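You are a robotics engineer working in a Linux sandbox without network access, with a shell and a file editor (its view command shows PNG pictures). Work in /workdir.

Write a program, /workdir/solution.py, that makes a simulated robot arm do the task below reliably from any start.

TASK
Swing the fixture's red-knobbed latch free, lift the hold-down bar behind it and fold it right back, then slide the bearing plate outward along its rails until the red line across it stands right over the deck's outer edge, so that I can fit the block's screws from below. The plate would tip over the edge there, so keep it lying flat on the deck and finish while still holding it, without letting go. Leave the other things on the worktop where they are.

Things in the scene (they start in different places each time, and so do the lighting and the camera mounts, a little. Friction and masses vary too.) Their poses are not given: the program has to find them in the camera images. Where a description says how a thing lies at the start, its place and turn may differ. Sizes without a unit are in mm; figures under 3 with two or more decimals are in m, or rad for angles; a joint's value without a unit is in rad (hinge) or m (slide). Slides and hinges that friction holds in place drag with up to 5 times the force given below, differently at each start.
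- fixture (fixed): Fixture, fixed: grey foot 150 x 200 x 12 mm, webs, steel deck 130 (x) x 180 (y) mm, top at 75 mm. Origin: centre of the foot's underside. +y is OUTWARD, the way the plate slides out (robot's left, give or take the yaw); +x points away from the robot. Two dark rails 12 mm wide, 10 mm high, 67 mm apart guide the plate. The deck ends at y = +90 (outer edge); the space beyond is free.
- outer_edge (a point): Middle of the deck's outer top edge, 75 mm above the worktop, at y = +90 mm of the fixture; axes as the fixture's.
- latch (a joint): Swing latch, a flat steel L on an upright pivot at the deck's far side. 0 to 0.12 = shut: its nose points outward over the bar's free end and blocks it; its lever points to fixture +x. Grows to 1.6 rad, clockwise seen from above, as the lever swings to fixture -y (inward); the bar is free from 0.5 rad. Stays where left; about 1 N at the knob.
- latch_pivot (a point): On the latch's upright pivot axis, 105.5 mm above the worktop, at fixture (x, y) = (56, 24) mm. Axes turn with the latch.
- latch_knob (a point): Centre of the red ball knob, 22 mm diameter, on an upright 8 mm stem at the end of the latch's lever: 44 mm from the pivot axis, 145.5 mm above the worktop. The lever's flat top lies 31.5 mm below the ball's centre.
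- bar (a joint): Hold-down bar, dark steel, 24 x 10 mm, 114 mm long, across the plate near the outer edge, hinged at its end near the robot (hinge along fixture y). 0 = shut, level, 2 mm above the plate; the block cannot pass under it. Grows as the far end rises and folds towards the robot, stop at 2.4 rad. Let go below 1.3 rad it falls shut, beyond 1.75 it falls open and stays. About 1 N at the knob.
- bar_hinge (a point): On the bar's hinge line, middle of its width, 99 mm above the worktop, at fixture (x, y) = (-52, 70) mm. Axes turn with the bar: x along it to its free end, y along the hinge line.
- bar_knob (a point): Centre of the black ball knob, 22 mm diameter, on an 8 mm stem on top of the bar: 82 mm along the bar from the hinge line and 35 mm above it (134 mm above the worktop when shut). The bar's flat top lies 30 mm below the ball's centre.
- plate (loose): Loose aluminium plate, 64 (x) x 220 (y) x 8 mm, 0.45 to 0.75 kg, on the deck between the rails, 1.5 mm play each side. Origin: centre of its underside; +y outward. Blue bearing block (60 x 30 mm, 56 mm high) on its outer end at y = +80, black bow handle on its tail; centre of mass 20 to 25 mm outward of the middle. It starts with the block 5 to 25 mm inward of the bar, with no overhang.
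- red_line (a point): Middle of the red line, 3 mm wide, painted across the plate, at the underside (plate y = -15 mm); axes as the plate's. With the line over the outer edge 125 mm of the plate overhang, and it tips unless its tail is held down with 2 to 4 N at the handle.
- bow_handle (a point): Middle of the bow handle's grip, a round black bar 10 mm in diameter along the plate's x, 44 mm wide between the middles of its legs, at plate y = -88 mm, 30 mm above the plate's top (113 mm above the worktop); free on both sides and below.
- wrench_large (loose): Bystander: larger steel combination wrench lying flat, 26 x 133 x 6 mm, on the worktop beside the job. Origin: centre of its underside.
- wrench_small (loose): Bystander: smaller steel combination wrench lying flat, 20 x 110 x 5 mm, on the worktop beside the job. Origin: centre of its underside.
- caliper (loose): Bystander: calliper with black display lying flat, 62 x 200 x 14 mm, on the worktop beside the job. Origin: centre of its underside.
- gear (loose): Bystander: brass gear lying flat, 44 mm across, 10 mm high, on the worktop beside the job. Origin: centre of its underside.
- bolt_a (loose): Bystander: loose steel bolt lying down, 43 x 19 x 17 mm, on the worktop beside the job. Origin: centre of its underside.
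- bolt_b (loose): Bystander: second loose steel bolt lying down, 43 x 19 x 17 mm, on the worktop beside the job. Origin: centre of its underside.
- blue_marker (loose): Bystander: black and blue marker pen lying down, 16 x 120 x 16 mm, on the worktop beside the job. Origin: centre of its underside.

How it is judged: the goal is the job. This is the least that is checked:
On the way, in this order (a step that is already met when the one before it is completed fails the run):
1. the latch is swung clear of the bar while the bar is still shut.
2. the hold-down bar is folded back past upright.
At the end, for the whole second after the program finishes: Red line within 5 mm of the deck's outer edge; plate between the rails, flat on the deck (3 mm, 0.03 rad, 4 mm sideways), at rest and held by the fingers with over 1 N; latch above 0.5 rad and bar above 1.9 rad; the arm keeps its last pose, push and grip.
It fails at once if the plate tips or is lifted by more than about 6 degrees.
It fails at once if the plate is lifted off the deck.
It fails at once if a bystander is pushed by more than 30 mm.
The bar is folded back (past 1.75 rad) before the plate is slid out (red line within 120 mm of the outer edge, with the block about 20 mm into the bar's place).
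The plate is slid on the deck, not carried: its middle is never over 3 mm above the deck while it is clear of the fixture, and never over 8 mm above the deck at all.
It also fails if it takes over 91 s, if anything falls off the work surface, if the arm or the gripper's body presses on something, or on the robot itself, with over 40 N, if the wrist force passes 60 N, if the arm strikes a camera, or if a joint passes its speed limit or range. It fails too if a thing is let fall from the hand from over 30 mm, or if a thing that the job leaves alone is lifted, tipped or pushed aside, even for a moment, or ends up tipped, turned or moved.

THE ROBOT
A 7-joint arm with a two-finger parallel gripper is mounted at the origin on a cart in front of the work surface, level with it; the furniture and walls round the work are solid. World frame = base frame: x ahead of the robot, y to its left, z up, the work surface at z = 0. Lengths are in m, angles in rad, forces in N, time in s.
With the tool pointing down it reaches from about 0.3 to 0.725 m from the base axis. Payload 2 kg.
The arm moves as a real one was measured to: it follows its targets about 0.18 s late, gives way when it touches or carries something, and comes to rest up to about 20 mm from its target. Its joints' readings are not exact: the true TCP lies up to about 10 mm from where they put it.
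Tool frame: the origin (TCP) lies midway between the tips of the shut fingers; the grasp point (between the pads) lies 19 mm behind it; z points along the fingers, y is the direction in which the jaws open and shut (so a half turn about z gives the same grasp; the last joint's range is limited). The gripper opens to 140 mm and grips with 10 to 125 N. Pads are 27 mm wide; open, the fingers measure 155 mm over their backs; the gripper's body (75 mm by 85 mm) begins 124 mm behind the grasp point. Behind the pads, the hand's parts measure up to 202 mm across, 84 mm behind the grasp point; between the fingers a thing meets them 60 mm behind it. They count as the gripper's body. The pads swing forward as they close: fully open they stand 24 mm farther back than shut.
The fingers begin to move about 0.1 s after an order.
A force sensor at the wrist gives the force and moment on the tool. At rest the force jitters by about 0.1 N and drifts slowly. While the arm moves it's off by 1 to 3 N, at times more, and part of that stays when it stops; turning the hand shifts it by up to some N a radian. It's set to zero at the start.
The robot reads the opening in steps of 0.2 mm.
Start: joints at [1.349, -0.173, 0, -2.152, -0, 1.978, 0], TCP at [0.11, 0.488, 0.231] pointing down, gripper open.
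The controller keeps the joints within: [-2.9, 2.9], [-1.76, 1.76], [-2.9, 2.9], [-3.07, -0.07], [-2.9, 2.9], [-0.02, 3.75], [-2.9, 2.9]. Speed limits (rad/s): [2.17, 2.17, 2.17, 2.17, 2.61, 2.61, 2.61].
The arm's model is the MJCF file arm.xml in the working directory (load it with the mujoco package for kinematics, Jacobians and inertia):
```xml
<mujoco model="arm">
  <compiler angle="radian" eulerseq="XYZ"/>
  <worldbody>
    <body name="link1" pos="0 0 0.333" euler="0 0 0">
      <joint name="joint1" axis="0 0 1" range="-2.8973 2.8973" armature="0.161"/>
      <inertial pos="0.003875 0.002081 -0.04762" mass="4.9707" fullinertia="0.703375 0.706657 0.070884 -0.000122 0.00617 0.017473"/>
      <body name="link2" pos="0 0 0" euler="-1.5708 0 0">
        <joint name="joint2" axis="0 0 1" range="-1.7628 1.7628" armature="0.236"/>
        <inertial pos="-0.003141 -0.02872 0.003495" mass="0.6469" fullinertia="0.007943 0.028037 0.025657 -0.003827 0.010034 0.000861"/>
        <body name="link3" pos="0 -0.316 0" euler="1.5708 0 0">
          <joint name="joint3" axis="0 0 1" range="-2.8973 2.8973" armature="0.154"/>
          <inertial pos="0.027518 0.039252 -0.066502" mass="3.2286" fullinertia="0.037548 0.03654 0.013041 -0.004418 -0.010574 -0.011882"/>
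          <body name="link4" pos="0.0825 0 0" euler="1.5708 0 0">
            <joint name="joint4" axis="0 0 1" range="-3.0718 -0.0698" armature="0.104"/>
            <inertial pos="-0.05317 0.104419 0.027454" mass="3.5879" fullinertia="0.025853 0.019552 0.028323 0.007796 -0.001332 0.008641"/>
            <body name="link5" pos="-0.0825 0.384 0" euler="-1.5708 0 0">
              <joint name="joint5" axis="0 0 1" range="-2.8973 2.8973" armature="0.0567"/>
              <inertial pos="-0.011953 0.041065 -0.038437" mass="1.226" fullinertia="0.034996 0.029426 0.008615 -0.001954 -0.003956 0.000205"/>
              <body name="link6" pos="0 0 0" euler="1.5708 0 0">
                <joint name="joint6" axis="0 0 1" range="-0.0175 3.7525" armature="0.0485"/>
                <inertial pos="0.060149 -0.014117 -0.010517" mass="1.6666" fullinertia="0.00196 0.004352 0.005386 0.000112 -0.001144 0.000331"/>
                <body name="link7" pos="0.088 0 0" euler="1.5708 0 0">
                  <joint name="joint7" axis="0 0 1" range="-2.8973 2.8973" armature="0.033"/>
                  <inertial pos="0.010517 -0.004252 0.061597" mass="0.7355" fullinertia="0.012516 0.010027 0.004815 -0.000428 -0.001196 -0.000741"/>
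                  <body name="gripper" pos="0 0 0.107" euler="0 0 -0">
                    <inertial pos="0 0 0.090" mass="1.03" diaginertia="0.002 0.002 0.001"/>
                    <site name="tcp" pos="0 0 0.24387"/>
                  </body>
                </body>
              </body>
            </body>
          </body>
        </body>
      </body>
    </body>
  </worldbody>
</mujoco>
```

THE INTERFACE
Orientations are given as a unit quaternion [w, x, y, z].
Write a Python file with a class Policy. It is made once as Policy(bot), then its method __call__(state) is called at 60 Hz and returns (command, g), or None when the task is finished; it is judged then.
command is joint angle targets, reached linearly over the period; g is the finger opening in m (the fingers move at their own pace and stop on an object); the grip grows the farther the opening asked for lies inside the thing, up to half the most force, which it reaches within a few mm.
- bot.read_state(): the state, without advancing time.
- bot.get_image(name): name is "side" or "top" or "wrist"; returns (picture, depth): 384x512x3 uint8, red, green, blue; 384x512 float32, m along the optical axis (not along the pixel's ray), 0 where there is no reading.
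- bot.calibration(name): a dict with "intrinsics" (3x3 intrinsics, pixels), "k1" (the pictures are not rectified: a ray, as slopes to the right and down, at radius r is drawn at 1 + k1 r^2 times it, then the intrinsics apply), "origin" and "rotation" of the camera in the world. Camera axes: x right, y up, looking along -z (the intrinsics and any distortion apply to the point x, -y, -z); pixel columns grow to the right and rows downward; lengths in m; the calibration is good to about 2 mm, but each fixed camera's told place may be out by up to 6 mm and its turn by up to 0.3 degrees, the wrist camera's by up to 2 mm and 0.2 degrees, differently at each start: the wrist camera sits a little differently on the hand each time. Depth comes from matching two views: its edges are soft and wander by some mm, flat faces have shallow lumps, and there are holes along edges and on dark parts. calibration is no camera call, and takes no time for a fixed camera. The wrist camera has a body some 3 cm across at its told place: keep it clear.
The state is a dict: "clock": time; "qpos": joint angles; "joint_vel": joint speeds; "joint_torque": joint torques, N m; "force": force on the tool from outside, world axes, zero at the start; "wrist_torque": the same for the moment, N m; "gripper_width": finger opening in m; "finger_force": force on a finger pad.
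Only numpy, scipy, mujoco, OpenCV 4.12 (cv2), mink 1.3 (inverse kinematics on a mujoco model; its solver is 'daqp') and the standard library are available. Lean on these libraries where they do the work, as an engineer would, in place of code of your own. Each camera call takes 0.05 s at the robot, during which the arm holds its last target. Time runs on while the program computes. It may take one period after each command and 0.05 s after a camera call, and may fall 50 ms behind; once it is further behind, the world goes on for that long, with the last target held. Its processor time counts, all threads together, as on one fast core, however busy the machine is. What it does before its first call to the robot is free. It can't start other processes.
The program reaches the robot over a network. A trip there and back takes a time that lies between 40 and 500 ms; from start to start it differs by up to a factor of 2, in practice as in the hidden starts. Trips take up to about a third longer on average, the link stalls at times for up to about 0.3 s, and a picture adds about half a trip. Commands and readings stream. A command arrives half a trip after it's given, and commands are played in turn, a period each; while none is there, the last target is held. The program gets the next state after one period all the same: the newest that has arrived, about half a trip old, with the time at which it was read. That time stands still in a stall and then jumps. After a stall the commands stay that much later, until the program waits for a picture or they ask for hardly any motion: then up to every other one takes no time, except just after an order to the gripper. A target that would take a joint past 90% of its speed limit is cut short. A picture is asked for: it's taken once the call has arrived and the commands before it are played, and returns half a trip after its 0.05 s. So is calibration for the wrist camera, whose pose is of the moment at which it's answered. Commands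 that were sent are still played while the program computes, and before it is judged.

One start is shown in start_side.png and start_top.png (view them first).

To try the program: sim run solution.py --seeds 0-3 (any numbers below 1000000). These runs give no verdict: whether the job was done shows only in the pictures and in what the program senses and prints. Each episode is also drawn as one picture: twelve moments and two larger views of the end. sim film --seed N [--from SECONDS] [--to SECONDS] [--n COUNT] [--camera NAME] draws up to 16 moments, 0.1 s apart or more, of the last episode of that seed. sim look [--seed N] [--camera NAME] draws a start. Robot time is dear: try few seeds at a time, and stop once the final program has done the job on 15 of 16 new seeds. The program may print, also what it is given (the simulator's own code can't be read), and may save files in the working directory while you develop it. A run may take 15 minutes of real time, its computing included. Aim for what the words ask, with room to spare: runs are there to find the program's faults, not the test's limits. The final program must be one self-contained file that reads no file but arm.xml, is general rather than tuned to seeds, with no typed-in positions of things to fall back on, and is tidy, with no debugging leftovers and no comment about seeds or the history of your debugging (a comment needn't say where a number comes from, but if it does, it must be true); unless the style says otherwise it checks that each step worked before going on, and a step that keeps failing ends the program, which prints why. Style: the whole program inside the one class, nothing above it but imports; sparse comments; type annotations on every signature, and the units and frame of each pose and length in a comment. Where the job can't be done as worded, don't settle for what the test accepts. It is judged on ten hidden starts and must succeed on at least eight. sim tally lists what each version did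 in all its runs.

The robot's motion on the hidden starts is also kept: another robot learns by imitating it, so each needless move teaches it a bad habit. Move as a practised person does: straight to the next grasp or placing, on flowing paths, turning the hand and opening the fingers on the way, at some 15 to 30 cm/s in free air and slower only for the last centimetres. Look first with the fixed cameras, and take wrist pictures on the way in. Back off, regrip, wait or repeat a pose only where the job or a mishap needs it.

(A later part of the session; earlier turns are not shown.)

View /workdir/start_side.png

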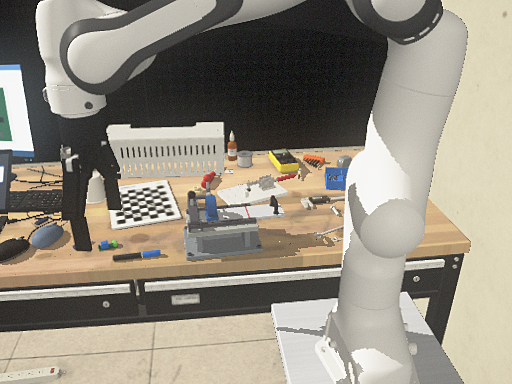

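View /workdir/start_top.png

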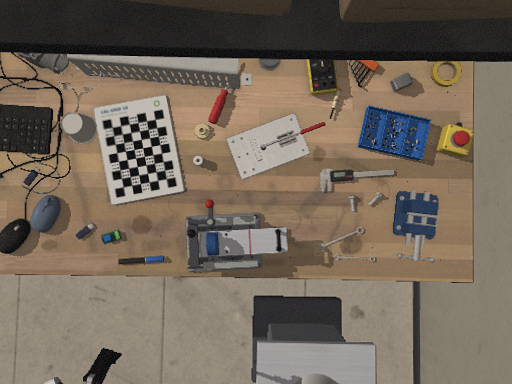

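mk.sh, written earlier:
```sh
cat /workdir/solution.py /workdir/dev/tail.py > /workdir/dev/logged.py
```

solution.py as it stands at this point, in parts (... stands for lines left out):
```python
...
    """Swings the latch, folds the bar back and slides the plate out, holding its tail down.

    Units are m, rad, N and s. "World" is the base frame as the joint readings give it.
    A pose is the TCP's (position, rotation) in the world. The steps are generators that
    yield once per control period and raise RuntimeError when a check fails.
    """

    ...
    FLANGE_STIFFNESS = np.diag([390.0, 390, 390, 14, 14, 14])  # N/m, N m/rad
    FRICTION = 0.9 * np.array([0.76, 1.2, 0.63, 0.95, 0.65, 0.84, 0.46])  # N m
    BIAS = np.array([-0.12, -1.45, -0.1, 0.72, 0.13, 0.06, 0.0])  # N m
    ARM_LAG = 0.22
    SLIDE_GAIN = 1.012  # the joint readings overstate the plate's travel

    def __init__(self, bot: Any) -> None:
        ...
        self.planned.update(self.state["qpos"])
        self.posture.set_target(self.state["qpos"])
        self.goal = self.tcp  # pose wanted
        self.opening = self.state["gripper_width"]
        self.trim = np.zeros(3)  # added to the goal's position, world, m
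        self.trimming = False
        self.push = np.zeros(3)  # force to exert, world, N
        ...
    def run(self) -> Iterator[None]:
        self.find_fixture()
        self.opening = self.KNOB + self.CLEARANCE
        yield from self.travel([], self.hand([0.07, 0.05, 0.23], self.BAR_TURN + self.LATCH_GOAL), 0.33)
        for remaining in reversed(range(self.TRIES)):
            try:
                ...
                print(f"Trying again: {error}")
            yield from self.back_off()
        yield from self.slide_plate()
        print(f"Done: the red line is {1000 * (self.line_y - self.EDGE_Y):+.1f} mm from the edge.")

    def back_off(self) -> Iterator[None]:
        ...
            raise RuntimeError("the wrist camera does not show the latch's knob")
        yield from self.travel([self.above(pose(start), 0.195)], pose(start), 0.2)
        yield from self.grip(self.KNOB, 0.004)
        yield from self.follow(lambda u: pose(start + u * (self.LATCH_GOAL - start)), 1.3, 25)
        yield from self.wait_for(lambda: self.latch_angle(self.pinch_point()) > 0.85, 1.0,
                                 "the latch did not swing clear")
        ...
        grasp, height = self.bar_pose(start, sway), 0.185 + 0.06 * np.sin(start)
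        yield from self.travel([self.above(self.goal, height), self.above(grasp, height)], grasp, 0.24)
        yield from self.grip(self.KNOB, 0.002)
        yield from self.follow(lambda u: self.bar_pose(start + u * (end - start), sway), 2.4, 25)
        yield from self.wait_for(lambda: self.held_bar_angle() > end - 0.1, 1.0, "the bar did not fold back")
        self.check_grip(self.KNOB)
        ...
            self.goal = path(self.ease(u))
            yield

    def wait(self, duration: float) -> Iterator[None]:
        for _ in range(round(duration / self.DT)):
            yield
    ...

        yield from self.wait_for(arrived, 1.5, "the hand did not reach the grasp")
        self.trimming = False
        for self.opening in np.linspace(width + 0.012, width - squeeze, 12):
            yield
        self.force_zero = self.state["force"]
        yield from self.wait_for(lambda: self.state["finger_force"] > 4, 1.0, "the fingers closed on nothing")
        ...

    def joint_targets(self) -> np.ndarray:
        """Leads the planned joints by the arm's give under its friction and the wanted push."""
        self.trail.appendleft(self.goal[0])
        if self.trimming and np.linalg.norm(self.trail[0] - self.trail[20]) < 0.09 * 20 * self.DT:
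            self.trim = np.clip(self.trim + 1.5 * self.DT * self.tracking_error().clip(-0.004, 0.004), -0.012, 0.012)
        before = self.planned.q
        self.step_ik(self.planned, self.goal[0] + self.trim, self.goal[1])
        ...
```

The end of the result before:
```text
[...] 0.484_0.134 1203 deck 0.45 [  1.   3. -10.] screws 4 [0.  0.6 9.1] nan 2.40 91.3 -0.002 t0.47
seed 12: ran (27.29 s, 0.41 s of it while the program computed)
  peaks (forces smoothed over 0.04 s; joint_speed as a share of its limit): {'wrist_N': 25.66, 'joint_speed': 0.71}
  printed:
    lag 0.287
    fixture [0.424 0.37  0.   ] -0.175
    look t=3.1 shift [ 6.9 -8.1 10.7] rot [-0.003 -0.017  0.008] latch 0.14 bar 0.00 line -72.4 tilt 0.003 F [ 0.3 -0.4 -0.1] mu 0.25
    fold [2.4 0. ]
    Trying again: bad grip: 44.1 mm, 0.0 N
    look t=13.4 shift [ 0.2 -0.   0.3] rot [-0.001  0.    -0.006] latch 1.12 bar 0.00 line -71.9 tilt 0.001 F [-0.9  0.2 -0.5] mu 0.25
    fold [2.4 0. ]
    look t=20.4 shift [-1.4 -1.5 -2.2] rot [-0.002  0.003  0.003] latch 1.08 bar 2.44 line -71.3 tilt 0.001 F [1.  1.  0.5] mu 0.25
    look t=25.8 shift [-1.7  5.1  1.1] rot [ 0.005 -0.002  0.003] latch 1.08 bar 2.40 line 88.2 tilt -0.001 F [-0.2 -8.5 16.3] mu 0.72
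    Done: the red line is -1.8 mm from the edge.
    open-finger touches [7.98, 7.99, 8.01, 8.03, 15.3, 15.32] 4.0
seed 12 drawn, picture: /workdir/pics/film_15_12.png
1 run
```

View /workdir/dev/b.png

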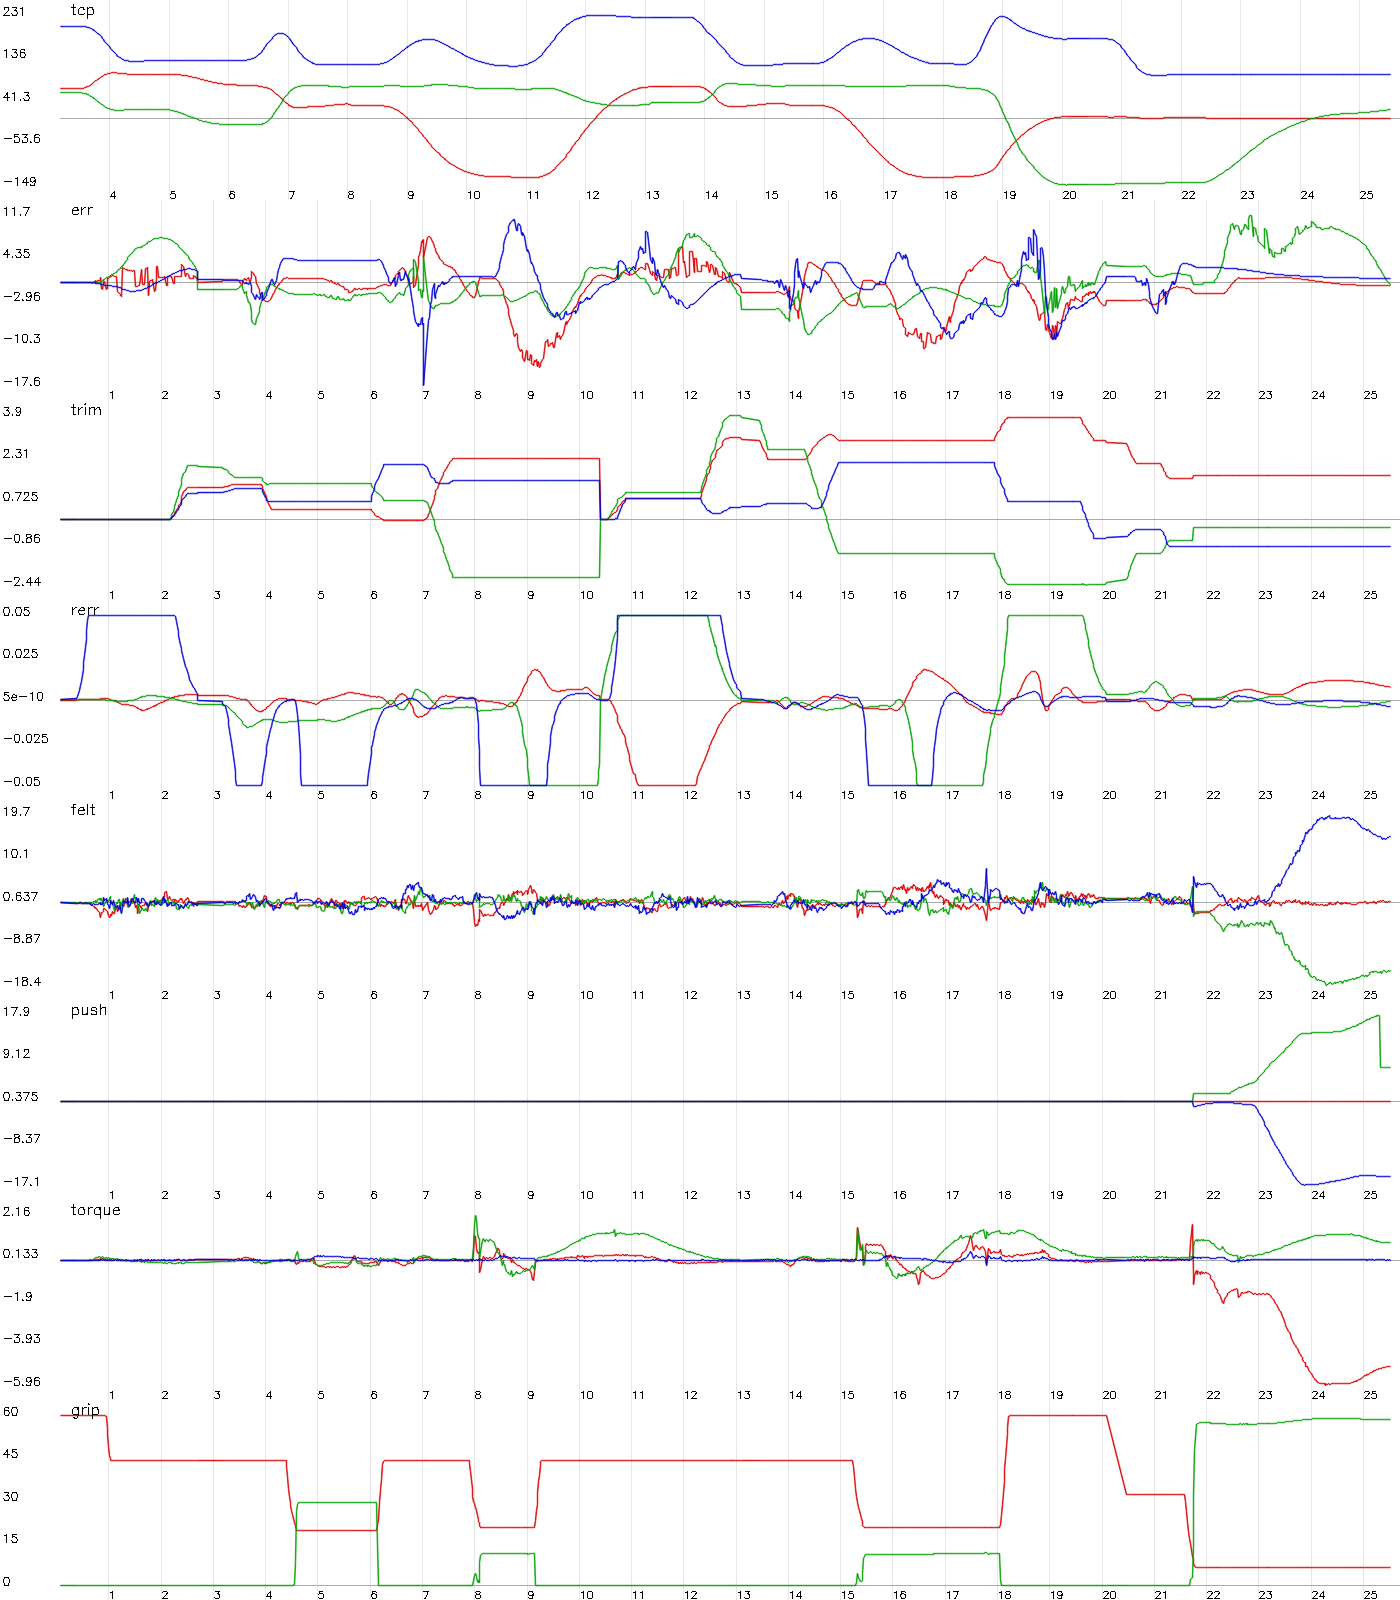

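```bash
cd /workdir; python - <<'E'
s=open('solution.py').read()
def rep(a,b):
    global s
    assert s.count(a)==1,a
    s=s.replace(a,b)
rep("SLIDE_GAIN = 1.012","SLIDE_GAIN = 1.016")
rep("self.follow(lambda u: pose(start + u * (self.LATCH_GOAL - start)), 1.3, 25)","self.carry_knob(lambda u: pose(start + u * (self.LATCH_GOAL - start)), 1.3)")
rep("self.follow(lambda u: self.bar_pose(start + u * (end - start), sway), 2.4, 25)","self.carry_knob(lambda u: self.bar_pose(start + u * (end - start), sway), 2.4)")
rep('''    def wait(self''','''    def carry_knob(self, path: Callable[[float], tuple[np.ndarray, Rotation]], duration: float) -> Iterator[None]:
        for _ in self.follow(path, duration, 25):
            self.check_grip(self.KNOB)
            yield

    def wait(self''')
rep('''        for self.opening in np.linspace(width + 0.012, width - squeeze, 12):
''','''        for opening in np.linspace(width + 0.012, width - squeeze, 12):
            self.opening = opening
''')
rep('''        print(f"Done: the red line is {1000 * (self.line_y - self.EDGE_Y):+.1f} mm from the edge.")''',
'''        print(f"Done: red line {1000 * (self.line_y - self.EDGE_Y):+.1f} mm from the edge, plate tilted "
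              f"{self.plate_tilt:.3f} rad and held down with {self.felt()[2]:.0f} N, "
              f"latch at {self.latch:.2f} rad, bar at {self.bar:.2f} rad.")''')
rep("self.opening = self.state[\"gripper_width\"]\n","self.opening = self.state[\"gripper_width\"]  # m\n")
rep("    ARM_LAG = 0.22\n","    ARM_LAG = 0.22  # s\n")
rep("        self.trail.appendleft(self.goal[0])\n","        self.trail.appendleft(self.goal[0])\n        # The trim learns only in slow motion, where the error is not mere lag.\n")
rep("        yield from self.travel([], self.hand([0.07, 0.05, 0.23], self.BAR_TURN + self.LATCH_GOAL), 0.33)","        view = self.hand([0.07, 0.05, 0.23], self.BAR_TURN + self.LATCH_GOAL)  # on the way to the latch\n        yield from self.travel([], view, 0.33)")
rep("    A pose is the TCP's (position, rotation) in the world. The steps are generators that\n    yield once per control period and raise RuntimeError when a check fails.","    A pose is the TCP's (position, rotation) in the world; points and heights given to hand(),\n    above() and travel() are in the fixture's frame. The steps are generators that yield once\n    per control period and raise RuntimeError when a check fails.")
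open('solution.py','w').write(s)
E
cat solution.py; awk 'length>120' solution.py
```

```bash
cd /workdir; sh dev/mk.sh; sim run dev/logged.py --seeds 20-23
```

```text
from collections import deque
from collections.abc import Callable, Iterator
from typing import Any

import cv2
import mink
import mujoco
import numpy as np
from scipy.interpolate import BSpline
from scipy.spatial.transform import Rotation, Slerp


class Policy:
    """Swings the latch, folds the bar back and slides the plate out, holding its tail down.

    Units are m, rad, N and s. "World" is the base frame as the joint readings give it.
    A pose is the TCP's (position, rotation) in the world; points and heights given to hand(),
    above() and travel() are in the fixture's frame. The steps are generators that yield once
    per control period and raise RuntimeError when a check fails.
    """

    DT = 1 / 60
    TRIES = 3

    # Fixture frame, m.
    EDGE_X, EDGE_Y = 0.065, 0.090
    DECK_TOP = 0.075
    PLATE_TOP = 0.083
    SCREW_TOP = 0.0865
    SCREWS = np.array([(x, y) for x in (-0.0395, 0.0395) for y in (-0.075, -0.025, 0.025)])
    LATCH_AXIS = np.array([0.056, 0.024, 0.1455])  # at the knob's height
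    BAR_HINGE = np.array([-0.052, 0.070, 0.099])
    HANDLE_Z = 0.113
    # Lengths on the parts, m.
    LATCH_ARM = 0.044
    BAR_ARM = np.array([0.082, 0.0, 0.035])  # hinge to knob, bar frame
    LINE_TO_HANDLE = 0.073
    KNOB, HANDLE = 0.022, 0.010  # diameters
    PINCH = 0.013  # a gripped thing's centre lies this far behind the TCP
    CLEARANCE = 0.022  # opening beyond a thing's diameter
    PIXEL = 0.0005  # of a plan view
    PLAN_CORNER = np.array([-0.11, -0.135])  # a plan view's first pixel, fixture (x, y)
    LINE_TOLERANCE = 0.0025

    # Angles, rad. The hand's turn is about fixture z; at 0 the jaws lie along fixture y.
    LATCH_GOAL = 1.15
    LATCH_FREE = 0.7
    BAR_OPEN = 2.0
    BAR_STOP = 2.4
    BAR_TURN = 1.05  # keeps both fingers clear of the bearing block

    HOLD_DOWN = 7.5  # N, at the handle, with no drag
    DRAG_LEVER = 0.038 / 0.073  # the handle's height over the deck, by its distance from the edge
    PLATE_WEIGHT = 6.0  # N, mid-range

    # The arm's give and joint friction, fitted to free-air moves.
    JOINT_STIFFNESS = np.diag([40.0, 30, 50, 25, 35, 25, 10])  # N m/rad
    FLANGE_STIFFNESS = np.diag([390.0, 390, 390, 14, 14, 14])  # N/m, N m/rad
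    FRICTION = 0.9 * np.array([0.76, 1.2, 0.63, 0.95, 0.65, 0.84, 0.46])  # N m
    BIAS = np.array([-0.12, -1.45, -0.1, 0.72, 0.13, 0.06, 0.0])  # N m
    ARM_LAG = 0.22  # s
    SLIDE_GAIN = 1.016  # the joint readings overstate the plate's travel

    def __init__(self, bot: Any) -> None:
        self.bot = bot
        self.model = mujoco.MjModel.from_xml_path("arm.xml")
        self.planned = mink.Configuration(self.model)
        self.sensed = mink.Configuration(self.model)
        self.tcp_task = mink.FrameTask("tcp", "site", position_cost=1.0, orientation_cost=0.5)
        self.posture = mink.PostureTask(self.model, cost=[1e-3, 1e-3, 0.02, 1e-3, 1e-3, 1e-3, 1e-3])
        self.limits = [mink.ConfigurationLimit(self.model)]

        self.sense(bot.read_state())
        self.planned.update(self.state["qpos"])
        self.posture.set_target(self.state["qpos"])
        self.goal = self.tcp  # pose wanted
        self.opening = self.state["gripper_width"]  # m
        self.trim = np.zeros(3)  # added to the goal's position, world, m
        self.trimming = False
        self.push = np.zeros(3)  # force to exert, world, N
        self.force_zero = np.zeros(3)  # world, N
        self.press_trim = 0.0  # added to the hold-down force, N
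        self.drag = 0.25  # the plate's friction coefficient, refined while it slides
        self.slip = np.zeros(7)  # each joint's direction of travel, -1 to 1
        self.torque = np.zeros(7)  # fed forward, N m
        self.trail = deque([self.goal[0]] * 60, maxlen=60)  # recent goal positions, newest first

        self.origin, self.axes = np.zeros(3), Rotation.identity()  # fixture in the world
        self.latch, self.bar = np.nan, np.nan  # rad, as last seen or felt
        self.line_y = np.nan  # red line, fixture frame, m
        self.plate_tilt = np.nan  # along the rails, rad

        started = self.state["clock"]
        self.wrist = bot.calibration("wrist")
        self.lag = self.ARM_LAG + np.clip(bot.read_state()["clock"] - started, 0.05, 0.3)
        self.wrist_rays = self.rays(self.wrist)
        to_tool = self.tcp[1].inv()
        self.mount = (to_tool.apply(self.wrist["origin"] - self.tcp[0]),  # tool frame, m
                      to_tool * self.optical_axes(self.wrist))
        self.script = self.run()

    def __call__(self, state: dict) -> tuple[np.ndarray, float] | None:
        self.sense(state)
        try:
            next(self.script)
        except StopIteration:
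            return None
        except RuntimeError as error:
            print(f"Stopped: {error}")
            return None
        return self.joint_targets(), self.opening

    # The job

    def run(self) -> Iterator[None]:
        self.find_fixture()
        self.opening = self.KNOB + self.CLEARANCE
        view = self.hand([0.07, 0.05, 0.23], self.BAR_TURN + self.LATCH_GOAL)  # on the way to the latch
        yield from self.travel([], view, 0.33)
        for remaining in reversed(range(self.TRIES)):
            try:
                yield from self.look()
                if not self.latch > self.LATCH_FREE:
                    yield from self.swing_latch()
                if not self.bar > self.BAR_OPEN:
                    yield from self.fold_bar()
                yield from self.take_handle()
                break
            except RuntimeError as error:
                if not remaining:
                    raise RuntimeError(f"after {self.TRIES} tries, {error}") from None
                print(f"Trying again: {error}")
            yield from self.back_off()
        yield from self.slide_plate()
        print(f"Done: red line {1000 * (self.line_y - self.EDGE_Y):+.1f} mm from the edge, plate tilted "
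              f"{self.plate_tilt:.3f} rad and held down with {self.felt()[2]:.0f} N, "
              f"latch at {self.latch:.2f} rad, bar at {self.bar:.2f} rad.")

    def back_off(self) -> Iterator[None]:
        """Lets go and rises to where the wrist camera sees the whole fixture."""
        self.goal, self.trim = self.tcp, np.zeros(3)
        yield from self.release(self.KNOB + self.CLEARANCE)
        view = self.hand([0.07, 0.03, 0.24], self.BAR_TURN)
        yield from self.travel([self.above(self.goal, 0.24)], view, 0.2, np.inf)
        self.force_zero = self.state["force"]

    def swing_latch(self) -> Iterator[None]:
        def pose(angle: float) -> tuple[np.ndarray, Rotation]:
            knob = self.LATCH_AXIS + self.LATCH_ARM * np.array([np.cos(angle), -np.sin(angle), 0])
            return self.hand(knob, self.BAR_TURN + self.LATCH_GOAL - angle)

        start = self.latch
        if np.isnan(start):
            raise RuntimeError("the wrist camera does not show the latch's knob")
        yield from self.travel([self.above(pose(start), 0.195)], pose(start), 0.2)
        yield from self.grip(self.KNOB, 0.004)
        yield from self.carry_knob(lambda u: pose(start + u * (self.LATCH_GOAL - start)), 1.3)
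        yield from self.wait_for(lambda: self.latch_angle(self.pinch_point()) > 0.85, 1.0,
                                 "the latch did not swing clear")
        self.check_grip(self.KNOB)
        self.latch = self.latch_angle(self.pinch_point())
        yield from self.release(self.KNOB + self.CLEARANCE)

    def fold_bar(self) -> Iterator[None]:
        """Pinches the knob lightly, so that it can turn between the pads, and takes it to the stop."""
        end, sway = self.plan_fold()
        start = self.bar if self.bar > 0.1 else 0.0
        grasp, height = self.bar_pose(start, sway), 0.185 + 0.06 * np.sin(start)
        yield from self.travel([self.above(self.goal, height), self.above(grasp, height)], grasp, 0.24)
        yield from self.grip(self.KNOB, 0.002)
        yield from self.carry_knob(lambda u: self.bar_pose(start + u * (end - start), sway), 2.4)
        yield from self.wait_for(lambda: self.held_bar_angle() > end - 0.1, 1.0, "the bar did not fold back")
        self.check_grip(self.KNOB)
        self.bar = self.held_bar_angle()
        yield from self.release(self.KNOB + 2 * self.CLEARANCE)

    def plan_fold(self) -> tuple[float, float]:
        """The farthest bar angle, and the least sway for it, that leave the elbow room to its limit."""
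        choices = [(self.BAR_STOP, sway) for sway in np.arange(0, 0.75, 0.1)]
        choices += [(end, 0.7) for end in np.linspace(self.BAR_STOP - 0.1, self.BAR_OPEN + 0.05, 4)]
        for end, sway in choices:
            arm, elbow = mink.Configuration(self.model, self.planned.q), 0.0
            for angle in [0, *np.linspace(0, end, 12), end]:
                self.step_ik(arm, *self.bar_pose(angle, sway))
                elbow = min(elbow, arm.q[3])
            if elbow > self.model.jnt_range[3, 0] + 0.13:
                return end, sway
        raise RuntimeError("the bar folds too near the robot's base")

    def bar_pose(self, angle: float, sway: float) -> tuple[np.ndarray, Rotation]:
        """The hand turns square as the knob rises, then leans back from the bar's free end."""
        knob = self.BAR_HINGE + Rotation.from_euler("y", -angle).apply(self.BAR_ARM)
        turn = self.BAR_TURN * np.interp(angle, [0, 1.4], [1, 0]) ** 1.5
        late = np.interp(angle, [0.8, self.BAR_STOP], [0, 1])
        return self.hand(knob, turn, 0.57 * late**2.5, sway * late**1.2)

    def held_bar_angle(self) -> float:
        x, _, z = self.pinch_point() - self.BAR_HINGE
        return np.arctan2(z, x) - np.arctan2(self.BAR_ARM[2], self.BAR_ARM[0])

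    def take_handle(self) -> Iterator[None]:
        rise = self.above(self.goal, 0.225)  # over the folded bar's end
        hover = self.hand([0, self.line_y - self.LINE_TO_HANDLE, 0.19])
        yield from self.travel([rise, 0.75 * rise + 0.25 * self.above(hover, 0.225)], hover, 0.32)
        self.opening = self.HANDLE + self.CLEARANCE
        yield from self.look()
        if self.latch < self.LATCH_FREE or self.bar < self.BAR_OPEN:
            raise RuntimeError(f"the way is not clear: latch at {self.latch:.2f}, bar at {self.bar:.2f} rad")
        pose = self.hand([0, self.line_y - self.LINE_TO_HANDLE, self.HANDLE_Z])
        yield from self.travel([self.above(pose, 0.15)], pose, 0.18)
        yield from self.grip(self.HANDLE, 0.006)

    def slide_plate(self) -> Iterator[None]:
        """Never lets go, since the plate would tip."""
        for _ in range(self.TRIES + 1):
            yield from self.slide(self.SLIDE_GAIN * (self.EDGE_Y - self.line_y))
            yield from self.look()
            self.check_grip(self.HANDLE)
            if self.felt()[2] < self.HOLD_DOWN or abs(self.plate_tilt) > 0.025:
                raise RuntimeError(f"the plate is not held flat: {self.felt()[2]:.1f} N, {self.plate_tilt:.3f} rad")
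            if abs(self.line_y - self.EDGE_Y) < self.LINE_TOLERANCE:
                return
        raise RuntimeError(f"the red line stays {1000 * (self.line_y - self.EDGE_Y):+.1f} mm from the edge")

    def hold_down(self) -> float:
        """Downward force (N) that balances the overhang and the sliding force, which also lifts the tail."""
        share = self.DRAG_LEVER * min(self.drag, 1.0)
        return (self.HOLD_DOWN + share * self.PLATE_WEIGHT) / (1 - share)

    def slide(self, distance: float) -> Iterator[None]:
        """Moves the gripped handle along fixture y by a distance (m), pressing it down."""
        outward = self.axes.apply([0, 1, 0])
        start, (position, rotation) = self.tcp[0], self.goal
        position = position + outward * (outward @ (start - position))
        self.trim -= outward * (outward @ self.trim)
        duration, direction = 0.4 + 15 * abs(distance), np.sign(distance)
        catch_up = 0.0  # N
        for time in np.arange(0, duration + 5, self.DT):
            self.guard(42)
            self.check_grip(self.HANDLE)
            moved = outward @ (self.tcp[0] - start)
            left = direction * (distance - moved)
            coasting = direction * (outward @ self.tcp_velocity()) * (self.lag - 0.15)
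            if left < 0.0003 + max(coasting, 0):
                break
            self.goal = position + outward * distance * self.ease(min(1.0, time / duration)), rotation
            # The tail overhangs at first: pressing it before it is over the deck would tip the plate.
            press = np.interp(self.line_y - self.LINE_TO_HANDLE + moved, [-0.1, -0.02], [1.0, self.hold_down()])
            _, drag, support = self.felt()
            self.press_trim = np.clip(self.press_trim + 0.6 * self.DT * (press - support), -4, 4)
            if abs(moved) > 0.003:
                self.drag += 2 * self.DT * (abs(drag) / (self.PLATE_WEIGHT + max(support, 0)) - self.drag)
            if time > duration:
                catch_up += self.DT * np.clip(800 * left, 2, 5)
            drive = direction * min(0.95 * self.drag * (self.PLATE_WEIGHT + press) + catch_up, 32)
            self.push = self.axes.apply([0, drive, -press - self.press_trim])
            yield
        else:
            raise RuntimeError("the plate is stuck")
        self.push -= 0.6 * outward * (outward @ self.push)

    # Motion

    def hand(self, point: Any, turn: float = 0.0, lean: float = 0.0,
             sway: float = 0.0) -> tuple[np.ndarray, Rotation]:
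        """The pose that pinches a point (fixture frame, m); lean is towards fixture -x, sway towards +y."""
        rotation = self.axes * Rotation.from_euler("YXZ", [-lean, -sway, turn]) * Rotation.from_euler("x", np.pi)
        return self.origin + self.axes.apply(point) + rotation.apply([0, 0, self.PINCH]), rotation

    def above(self, pose: tuple[np.ndarray, Rotation], height: float) -> np.ndarray:
        """The point at a height (m) over a pose, fixture frame."""
        return np.append(self.to_fixture(pose[0])[:2], height)

    def to_fixture(self, points: np.ndarray) -> np.ndarray:
        return (points - self.origin) @ self.axes.as_matrix()

    def pinch_point(self) -> np.ndarray:
        """Centre of the gripped thing, fixture frame, m."""
        return self.to_fixture(self.tcp[0] - self.tcp[1].apply([0, 0, self.PINCH]))

    @staticmethod
    def ease(u: float) -> float:
        """Progress at the share u of a move's time: a soft landing, at most 1.78 times the mean speed."""
        return u**2 * (6 - 8 * u + 3 * u**2)

    def travel(self, corners: list, pose: tuple[np.ndarray, Rotation], speed: float,
               force_limit: float = 15.0) -> Iterator[None]:
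        """Goes to a pose, rounding the corners (TCP, fixture frame, m), at a peak speed in m/s."""
        points = [self.goal[0], *(self.origin + self.axes.apply(c) for c in corners), pose[0]]
        degree = min(2, len(points) - 1)
        knots = np.pad(np.linspace(0, 1, len(points) - degree + 1), degree, mode="edge")
        curve = BSpline(knots, np.array(points), degree)
< truncated lines 293-336 >
...eld
        self.force_zero = self.state["force"]
        yield from self.wait_for(lambda: self.state["finger_force"] > 4, 1.0, "the fingers closed on nothing")
        self.check_grip(width)

    def release(self, opening: float) -> Iterator[None]:
        self.opening = opening
        yield from self.wait(0.15)

    def check_grip(self, width: float) -> None:
        if self.state["finger_force"] < 1 or abs(self.state["gripper_width"] - width) > 0.006:
            raise RuntimeError(f"bad grip: {1000 * self.state['gripper_width']:.1f} mm, "
                               f"{self.state['finger_force']:.1f} N")

    def felt(self) -> np.ndarray:
        """Force on the tool since the last grasp began, fixture axes, N."""
        return self.axes.inv().apply(self.state["force"] - self.force_zero)

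    def guard(self, limit: float) -> None:
        if np.linalg.norm(self.felt()) > limit:
            raise RuntimeError(f"the hand met more than {limit:.0f} N")

    # Arm control

    def sense(self, state: dict) -> None:
        self.state = state
        self.sensed.update(state["qpos"])
        site = self.sensed.data.site("tcp")
        self.tcp = site.xpos.copy(), Rotation.from_matrix(site.xmat.reshape(3, 3))

    def tcp_velocity(self) -> np.ndarray:
        """World, m/s."""
        jacobian = np.zeros((3, 7))
        mujoco.mj_jacSite(self.model, self.sensed.data, jacobian, None, self.model.site("tcp").id)
        return jacobian @ self.state["joint_vel"]

    def step_ik(self, arm: mink.Configuration, position: np.ndarray, rotation: Rotation) -> None:
        self.tcp_task.set_target(mink.SE3(np.append(rotation.as_quat(scalar_first=True), position)))
        velocity = mink.solve_ik(arm, [self.tcp_task, self.posture], self.DT, "daqp", 1e-4, limits=self.limits)
        arm.integrate_inplace(velocity, self.DT)

    def tracking_error(self) -> np.ndarray:
        """From the TCP to the nearest of the goals it should be at by now, world, m."""
        due = round(self.lag / self.DT)
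        errors = np.array(self.trail)[due - 5:due + 6] - self.tcp[0]
        return errors[np.linalg.norm(errors, axis=1).argmin()]

    def joint_targets(self) -> np.ndarray:
        """Leads the planned joints by the arm's give under its friction and the wanted push."""
        self.trail.appendleft(self.goal[0])
        # The trim learns only in slow motion, where the error is not mere lag.
        if self.trimming and np.linalg.norm(self.trail[0] - self.trail[20]) < 0.09 * 20 * self.DT:
            self.trim = np.clip(self.trim + 1.5 * self.DT * self.tracking_error().clip(-0.004, 0.004), -0.012, 0.012)
        before = self.planned.q
        self.step_ik(self.planned, self.goal[0] + self.trim, self.goal[1])
        self.slip = np.clip(self.slip + (self.planned.q - before) / 0.0015, -1, 1)

        tcp, flange = np.zeros((3, 7)), np.zeros((6, 7))
        mujoco.mj_jacSite(self.model, self.planned.data, tcp, None, self.model.site("tcp").id)
        mujoco.mj_jacBody(self.model, self.planned.data, flange[:3], flange[3:], self.model.body("gripper").id)
        self.torque += 0.25 * (self.BIAS + self.FRICTION * self.slip + tcp.T @ self.push - self.torque)
        stiffness = self.JOINT_STIFFNESS + flange.T @ self.FLANGE_STIFFNESS @ flange
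        return self.planned.q + np.linalg.solve(stiffness, self.torque)

    # Vision

    @staticmethod
    def optical_axes(camera: dict) -> Rotation:
        """A camera's axes in the world, with x right, y down and z ahead."""
        return Rotation.from_quat(camera["rotation"], scalar_first=True) * Rotation.from_euler("x", np.pi)

    @staticmethod
    def rays(camera: dict) -> np.ndarray:
        """Each pixel's point at a depth of 1 m, optical axes."""
        pixels = np.mgrid[:512, :384].T.reshape(-1, 1, 2).astype(np.float32)
        slopes = cv2.undistortPoints(pixels, camera["intrinsics"], np.array([camera["k1"], 0, 0, 0]))
        return np.dstack([slopes.reshape(384, 512, 2), np.ones((384, 512))])

    @staticmethod
    def redness(colours: np.ndarray) -> np.ndarray:
        colours = colours.astype(np.float32) + 5
        return np.log(colours[..., 0] / colours[..., 1:].max(axis=-1))

    def find_fixture(self) -> None:
        """Rough place of the fixture: matches its relief to the top camera's height map."""
        cell, half = 0.004, 45  # m, cells
        grid = np.arange(0.15, 0.9, cell), np.arange(-0.5, 0.7, cell)  # the arm's reach, world, m
        boxes = [(0, 0, 0.065, 0.09, 0.078), (0, -0.052, 0.032, 0.11, 0.083), (0, 0.07, 0.06, 0.012, 0.104),
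                 (0, 0.028, 0.03, 0.015, 0.13), (0.1, 0.022, 0.011, 0.011, 0.14)]  # centre, half size, top; m
        gx, gy = np.mgrid[-half:half + 1, -half:half + 1] * cell
        camera = self.bot.calibration("top")
        rays = self.rays(camera)
        for _ in range(self.TRIES):
            _, depth = self.bot.get_image("top")
            points = camera["origin"] + self.optical_axes(camera).apply((rays * depth[..., None])[depth > 0])
            total = np.histogram2d(*points.T[:2], grid, weights=points[:, 2].clip(0, 0.15))[0]
            heights = (total / np.histogram2d(*points.T[:2], grid)[0].clip(1)).astype(np.float32)
            matches = []
            for yaw in np.arange(-0.7, 0.7, 0.025):
                x, y = np.cos(yaw) * gx + np.sin(yaw) * gy, np.cos(yaw) * gy - np.sin(yaw) * gx
                relief = np.zeros(x.shape, np.float32)
                for cx, cy, hx, hy, top in boxes:
                    relief[(abs(x - cx) < hx) & (abs(y - cy) < hy)] = top
                _, score, _, (j, i) = cv2.minMaxLoc(cv2.matchTemplate(heights, relief, cv2.TM_CCOEFF_NORMED))
                matches.append((score, grid[0][i + half] + cell / 2, grid[1][j + half] + cell / 2, yaw))
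            score, x, y, yaw = max(matches)
            if score > 0.75:
                self.origin, self.axes = np.array([x, y, 0]), Rotation.from_euler("z", yaw)
                return
        raise RuntimeError("the top camera does not show the fixture")

    def look(self) -> Iterator[None]:
        """Measures the fixture's pose, the latch, the bar and the red line with the wrist camera."""
        self.trimming = False
        yield from self.wait(0.2)
        for remaining in reversed(range(self.TRIES)):
            picture, depth = self.bot.get_image("wrist")
            self.sense(self.bot.read_state())
            try:
                self.measure(picture, depth)
                return
            except RuntimeError:
                if not remaining:
                    raise

    def measure(self, picture: np.ndarray, depth: np.ndarray) -> None:
        eye = self.tcp[0] + self.tcp[1].apply(self.mount[0]), self.tcp[1] * self.mount[1]
        valid = depth > 0
        points = eye[0] + (self.wrist_rays * depth[..., None])[valid] @ eye[1].as_matrix().T
        self.fit_worktop(self.to_fixture(points[::31]))
        heights = np.full(depth.shape, np.nan, np.float32)
        heights[valid] = self.to_fixture(points)[:, 2]
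        self.fit_deck(self.plan_view(heights, eye, self.DECK_TOP))
        self.fit_screws(self.plan_view(picture, eye, self.SCREW_TOP))
        self.line_y = self.find_line(self.plan_view(picture, eye, self.PLATE_TOP))

        points, colours = self.to_fixture(points[::3]), picture[valid][::3]
        top = (abs(points - [0, self.line_y + 0.01, self.PLATE_TOP]) < [0.022, 0.055, 0.006]).all(axis=1)
        if top.sum() > 20:
            self.plate_tilt = np.polyfit(*points[top].T[1:], 1)[0]
        offset = points - self.LATCH_AXIS
        knob = ((abs(np.hypot(*offset.T[:2]) - self.LATCH_ARM) < 0.014) & (abs(offset[:, 2]) < 0.016)
                & (self.redness(colours) > 0.4))
        if knob.sum() > 20:
            surface = points[knob].mean(axis=0)
            ray = surface - self.to_fixture(eye[0])
            self.latch = self.latch_angle(surface + self.KNOB / 3 * ray / np.linalg.norm(ray))
        self.fit_bar(points)

    def latch_angle(self, points: np.ndarray) -> np.ndarray:
        """Clockwise angle of points (fixture frame, m) about the latch's pivot."""
        x, y, _ = (points - self.LATCH_AXIS).T
        return np.arctan2(-y, x)

    def fit_bar(self, points: np.ndarray) -> None:
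        """Sets the bar's angle to the one that puts most points (fixture frame, m) on its faces and knob."""
        x, y, z = (points - self.BAR_HINGE).T
        near = (abs(y) < 0.01) & (np.hypot(x, z) < 0.11) & (z > -0.003)
        angles = np.arange(0, self.BAR_STOP + 0.05, 0.02)
        local = (x + 1j * z)[near] * np.exp(-1j * angles)[:, None]  # along the bar + i above it
        face = (local.real > 0.015) & (abs(abs(local.imag) - 0.005) < 0.002)
        pad = (abs(local.real - 0.052) < 0.012) & (abs(local.imag + 0.014) < 0.002)
        knob = abs(np.hypot(abs(local - self.BAR_ARM[::2] @ [1, 1j]), y[near]) - self.KNOB / 2) < 0.002
        counts = cv2.blur((face | pad | knob).sum(axis=1, dtype=np.float32), (1, 3))
        if counts.max() > 30:
            self.bar = angles[counts.argmax()]

    def fit_worktop(self, points: np.ndarray) -> None:
        """Sets the fixture's height and tilt from the worktop round it (points: fixture frame, m)."""
        flat = points[(abs(points[:, 2]) < 0.025) & (np.hypot(*points.T[:2]) < 0.3)]
        if len(flat) < 100:
            raise RuntimeError("the wrist camera does not show the worktop")
        terms, z = np.column_stack([flat[:, :2], np.ones(len(flat))]), flat[:, 2]
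        picks = np.random.default_rng(0).integers(len(flat), size=(300, 3))
        rises = z - (np.linalg.pinv(terms[picks]) @ z[picks, None])[..., 0] @ terms.T
        # Flat things lie on the worktop, never under it, so points below a trial plane count against it.
        rise = rises[((abs(rises) < 0.001).sum(axis=1) - 2 * (rises < -0.002).sum(axis=1)).argmax()]
        for _ in range(3):
            on = abs(rise) < 0.0015
            plane = np.linalg.lstsq(terms[on], z[on])[0]
            rise = z - terms @ plane
        slope_x, slope_y, height = plane
        self.origin = self.origin + self.axes.apply([0, 0, height])
        self.axes = self.axes * Rotation.from_rotvec([slope_y, -slope_x, 0])

    def plan_view(self, picture: np.ndarray, eye: tuple[np.ndarray, Rotation], height: float) -> np.ndarray:
        """The picture laid on the fixture's plane z = height (m): rows along x, columns along y."""
        corner = self.origin + self.axes.apply([*self.PLAN_CORNER, height]) - eye[0]
        steps = self.axes.apply([[0, self.PIXEL, 0], [self.PIXEL, 0, 0]])
        to_camera = eye[1].inv().apply([*steps, corner]).T
        columns, rows = np.round(-2 * self.PLAN_CORNER[::-1] / self.PIXEL).astype(int)
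        maps = cv2.initUndistortRectifyMap(self.wrist["intrinsics"], np.array([self.wrist["k1"], 0, 0, 0]),
                                           np.linalg.inv(to_camera), np.eye(3), (columns, rows), cv2.CV_32FC1)
        return cv2.remap(picture, *maps, cv2.INTER_LINEAR, borderMode=cv2.BORDER_REPLICATE)

    def shift_fixture(self, x: float, y: float, yaw: float) -> None:
        """Corrects the fixture's pose, in its own frame (m, rad)."""
        self.origin = self.origin + self.axes.apply([x, y, 0])
        self.axes = self.axes * Rotation.from_euler("z", yaw)

    def fit_deck(self, heights: np.ndarray) -> None:
        """Sets the fixture's place and yaw from the deck's outline, in a plan view of heights (m)."""
        cell, rim = 2 * self.PIXEL, 0.012  # m
        heights = heights[::2, ::2]
        level = (abs(heights - 0.078) < 0.012).astype(np.float32) - (heights < 0.066)  # 1 deck, -1 lower
        half = np.round((np.array([self.EDGE_X, self.EDGE_Y]) + rim) / cell).astype(int)
        gx, gy = (np.mgrid[-half[0]:half[0] + 1, -half[1]:half[1] + 1] * cell).astype(np.float32)
        matches = []
        for yaw in np.linspace(-0.09, 0.09, 19):
            x, y = np.cos(yaw) * gx + np.sin(yaw) * gy, np.cos(yaw) * gy - np.sin(yaw) * gx
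            inside = np.minimum(self.EDGE_X - abs(x), self.EDGE_Y - abs(y))
            outline = np.tanh(inside / 0.002) * (abs(inside) < rim / 2) * (abs(x) > 0.038)  # not the plate's lane
            scores = cv2.matchTemplate(level, outline.astype(np.float32), cv2.TM_CCORR) / abs(outline).sum()
            _, score, _, (j, i) = cv2.minMaxLoc(scores)
            matches.append((score, *(self.PLAN_CORNER + (half + [i, j]) * cell), yaw))
        score, *correction = max(matches)
        if score < 0.2:
            raise RuntimeError("the wrist camera does not show the deck")
        self.shift_fixture(*correction)

    def fit_screws(self, view: np.ndarray) -> None:
        """Refines the fixture's place and yaw from the rails' dark screw heads, unless glare hides them."""
        half = 9  # pixels
        head = (np.hypot(*np.mgrid[-half:half + 1, -half:half + 1]) > 0.0028 / self.PIXEL).astype(np.float32)
        head = cv2.GaussianBlur(head, (0, 0), 1.5)
        shade = np.log(view.mean(axis=2, dtype=np.float32) + 5)
        likeness = cv2.matchTemplate(shade, head, cv2.TM_CCOEFF_NORMED)
        contrast = cv2.matchTemplate(shade, head, cv2.TM_CCOEFF) / (head.size * head.var())
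        peaks = (likeness == cv2.dilate(likeness, np.ones((9, 9)))) & (likeness > 0.7) & (contrast > 0.12)
        spots = (self.PLAN_CORNER + (np.argwhere(peaks) + half) * self.PIXEL) @ [1, 1j]  # fixture x + iy, m
        screws = self.SCREWS @ [1, 1j]

        fits = []
        shifts = (spots[:, None] - screws).ravel()
        for shift in shifts[abs(shifts) < 0.005]:
            turn = 1 + 0j
            for tolerance in (0.004, 0.002, 0.001):
                gaps = abs((turn * screws + shift)[:, None] - spots)
                seen = gaps.min(axis=1) < tolerance
                if seen.sum() < 2:
                    break
                model, found = screws[seen], spots[gaps.argmin(axis=1)[seen]]
                turn = np.exp(1j * np.angle(np.vdot(model - model.mean(), found - found.mean())))
                shift = found.mean() - turn * model.mean()
            else:
                fits.append((seen.sum(), -abs(shift), shift, turn))
        if fits:
            _, _, shift, turn = max(fits, key=lambda fit: fit[:2])
            self.shift_fixture(shift.real, shift.imag, np.angle(turn))

    def find_line(self, view: np.ndarray) -> float:
        """Fixture y (m) of the red line, in a plan view of the plate's top."""
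        x, y = (c + np.arange(n) * self.PIXEL for c, n in zip(self.PLAN_CORNER, view.shape))
        profile = np.median(self.redness(view[abs(x) < 0.024]), axis=0).clip(0)
        ridge = cv2.morphologyEx(profile[None], cv2.MORPH_TOPHAT, np.ones((1, 17)))[0]
        if ridge.max() < 0.25:
            raise RuntimeError("the wrist camera does not show the red line")
        weights = (ridge - ridge.max() / 2).clip(0) * (abs(y - y[ridge.argmax()]) < 0.004)
        return float(np.average(y, weights=weights))
```

```text
seed 20: ran (19.46 s, 0.38 s of it while the program computed)
  peaks (forces smoothed over 0.04 s; joint_speed as a share of its limit): {'wrist_N': 20.87, 'joint_speed': 0.59}
  printed:
    lag 0.303
    fixture [0.424 0.298 0.   ] 0.025
    look t=3.1 shift [7.5 4.8 7. ] rot [-0.006 -0.014 -0.019] latch 0.10 bar 0.00 line -75.9 tilt -0.000 F [-1.8 -1.6  0.4] mu 0.25
    fold [2.4 0. ]
    look t=12.7 shift [ 1.4 -0.8 -2.1] rot [-0.005  0.    -0.005] latch 1.10 bar 2.40 line -75.4 tilt -0.000 F [ 2.3 -1.8 -0.3] mu 0.25
    look t=18.0 shift [-1.2  3.6  1.8] rot [ 0.005 -0.001  0.003] latch 1.10 bar 2.40 line 90.2 tilt -0.001 F [ 0.4 -7.6 15.1] mu 0.62
    Done: red line +0.2 mm from the edge, plate tilted -0.001 rad and held down with 15 N, latch at 1.10 rad, bar at 2.40 rad.
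    open-finger touches [7.72] 0.2
seed 21: ran (20.72 s, 0.32 s of it while the program computed)
  peaks (forces smoothed over 0.04 s; joint_speed as a share of its limit): {'wrist_N': 20.47, 'joint_speed': 0.66}
  printed:
    lag 0.303
    fixture [0.456 0.114 0.   ] -0.2
    look t=3.9 shift [  4.6 -14.2   8.9] rot [-0.012 -0.012 -0.016] latch 0.12 bar 0.00 line -57.5 tilt -0.000 F [-0.6  0.4 -0. ] mu 0.25
    fold [2.4 0.1]
    look t=14.1 shift [-1.6  1.2 -2.4] rot [0.003 0.002 0.003] latch 1.12 bar 2.40 line -57.0 tilt -0.001 F [-0.1 -0.9  0.1] mu 0.25
    look t=19.2 shift [-0.6  4.5  0.8] rot [ 0.005 -0.002  0.001] latch 1.12 bar 2.40 line 89.3 tilt -0.001 F [ 0.6 -7.8 15. ] mu 0.60
    Done: red line -0.7 mm from the edge, plate tilted -0.001 rad and held down with 15 N, latch at 1.12 rad, bar at 2.40 rad.
    open-finger touches [] 0.0
seed 22: ran (20.21 s, 0.33 s of it while the program computed)
  peaks (forces smoothed over 0.04 s; joint_speed as a share of its limit): {'wrist_N': 15.62, 'joint_speed': 0.65}
  printed:
    lag 0.278
    fixture [0.436 0.226 0.   ] 0.1
    look t=3.2 shift [ 7.9 -8.8  6.4] rot [-0.012 -0.013 -0.031] latch 0.01 bar 0.00 line -57.5 tilt 0.001 F [ 0.4 -0.2  0. ] mu 0.25
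    fold [2.4 0.1]
    look t=13.8 shift [ 0.6  0.5 -2.4] rot [0.002 0.005 0.001] latch 1.12 bar 2.40 line -56.9 tilt -0.000 F [-0.4  1.6 -0.1] mu 0.25
    look t=18.8 shift [-0.1  3.8  1.3] rot [ 0.005 -0.002  0.   ] latch 1.12 bar 2.40 line 89.2 tilt -0.002 F [ 1.5 -5.7 12.7] mu 0.44
    Done: red line -0.8 mm from the edge, plate tilted -0.002 rad and held down with 13 N, latch at 1.12 rad, bar at 2.40 rad.
    open-finger touches [] 0.0
seed 23: ran (19.52 s, 0.35 s of it while the program computed)
  peaks (forces smoothed over 0.04 s; joint_speed as a share of its limit): {'wrist_N': 20.59, 'joint_speed': 0.6}
  printed:
    lag 0.27
    fixture [0.44  0.226 0.   ] -0.2
    look t=3.2 shift [ 4.1 -6.5  8.5] rot [-0.007 -0.012 -0.006] latch 0.07 bar 0.00 line -60.0 tilt 0.001 F [-1.8  1.9  0. ] mu 0.25
    fold [2.4 0. ]
    look t=13.1 shift [ 2.7 -0.4 -1.9] rot [ 0.    -0.002  0.004] latch 1.13 bar 2.40 line -59.4 tilt 0.000 F [-2.6 -2.7 -0.4] mu 0.25
    look t=18.1 shift [-1.4  3.9  1.1] rot [ 0.005 -0.001 -0.001] latch 1.13 bar 2.40 line 88.7 tilt -0.000 F [ 0.4 -7.4 15.1] mu 0.62
    Done: red line -1.3 mm from the edge, plate tilted -0.000 rad and held down with 15 N, latch at 1.13 rad, bar at 2.40 rad.
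    open-finger touches [] 0.0
seed 20 drawn, picture: /workdir/pics/film_19_20.png
seed 21 drawn, picture: /workdir/pics/film_19_21.png
seed 22 drawn, picture: /workdir/pics/film_19_22.png
seed 23 drawn, picture: /workdir/pics/film_19_23.png
4 run
```

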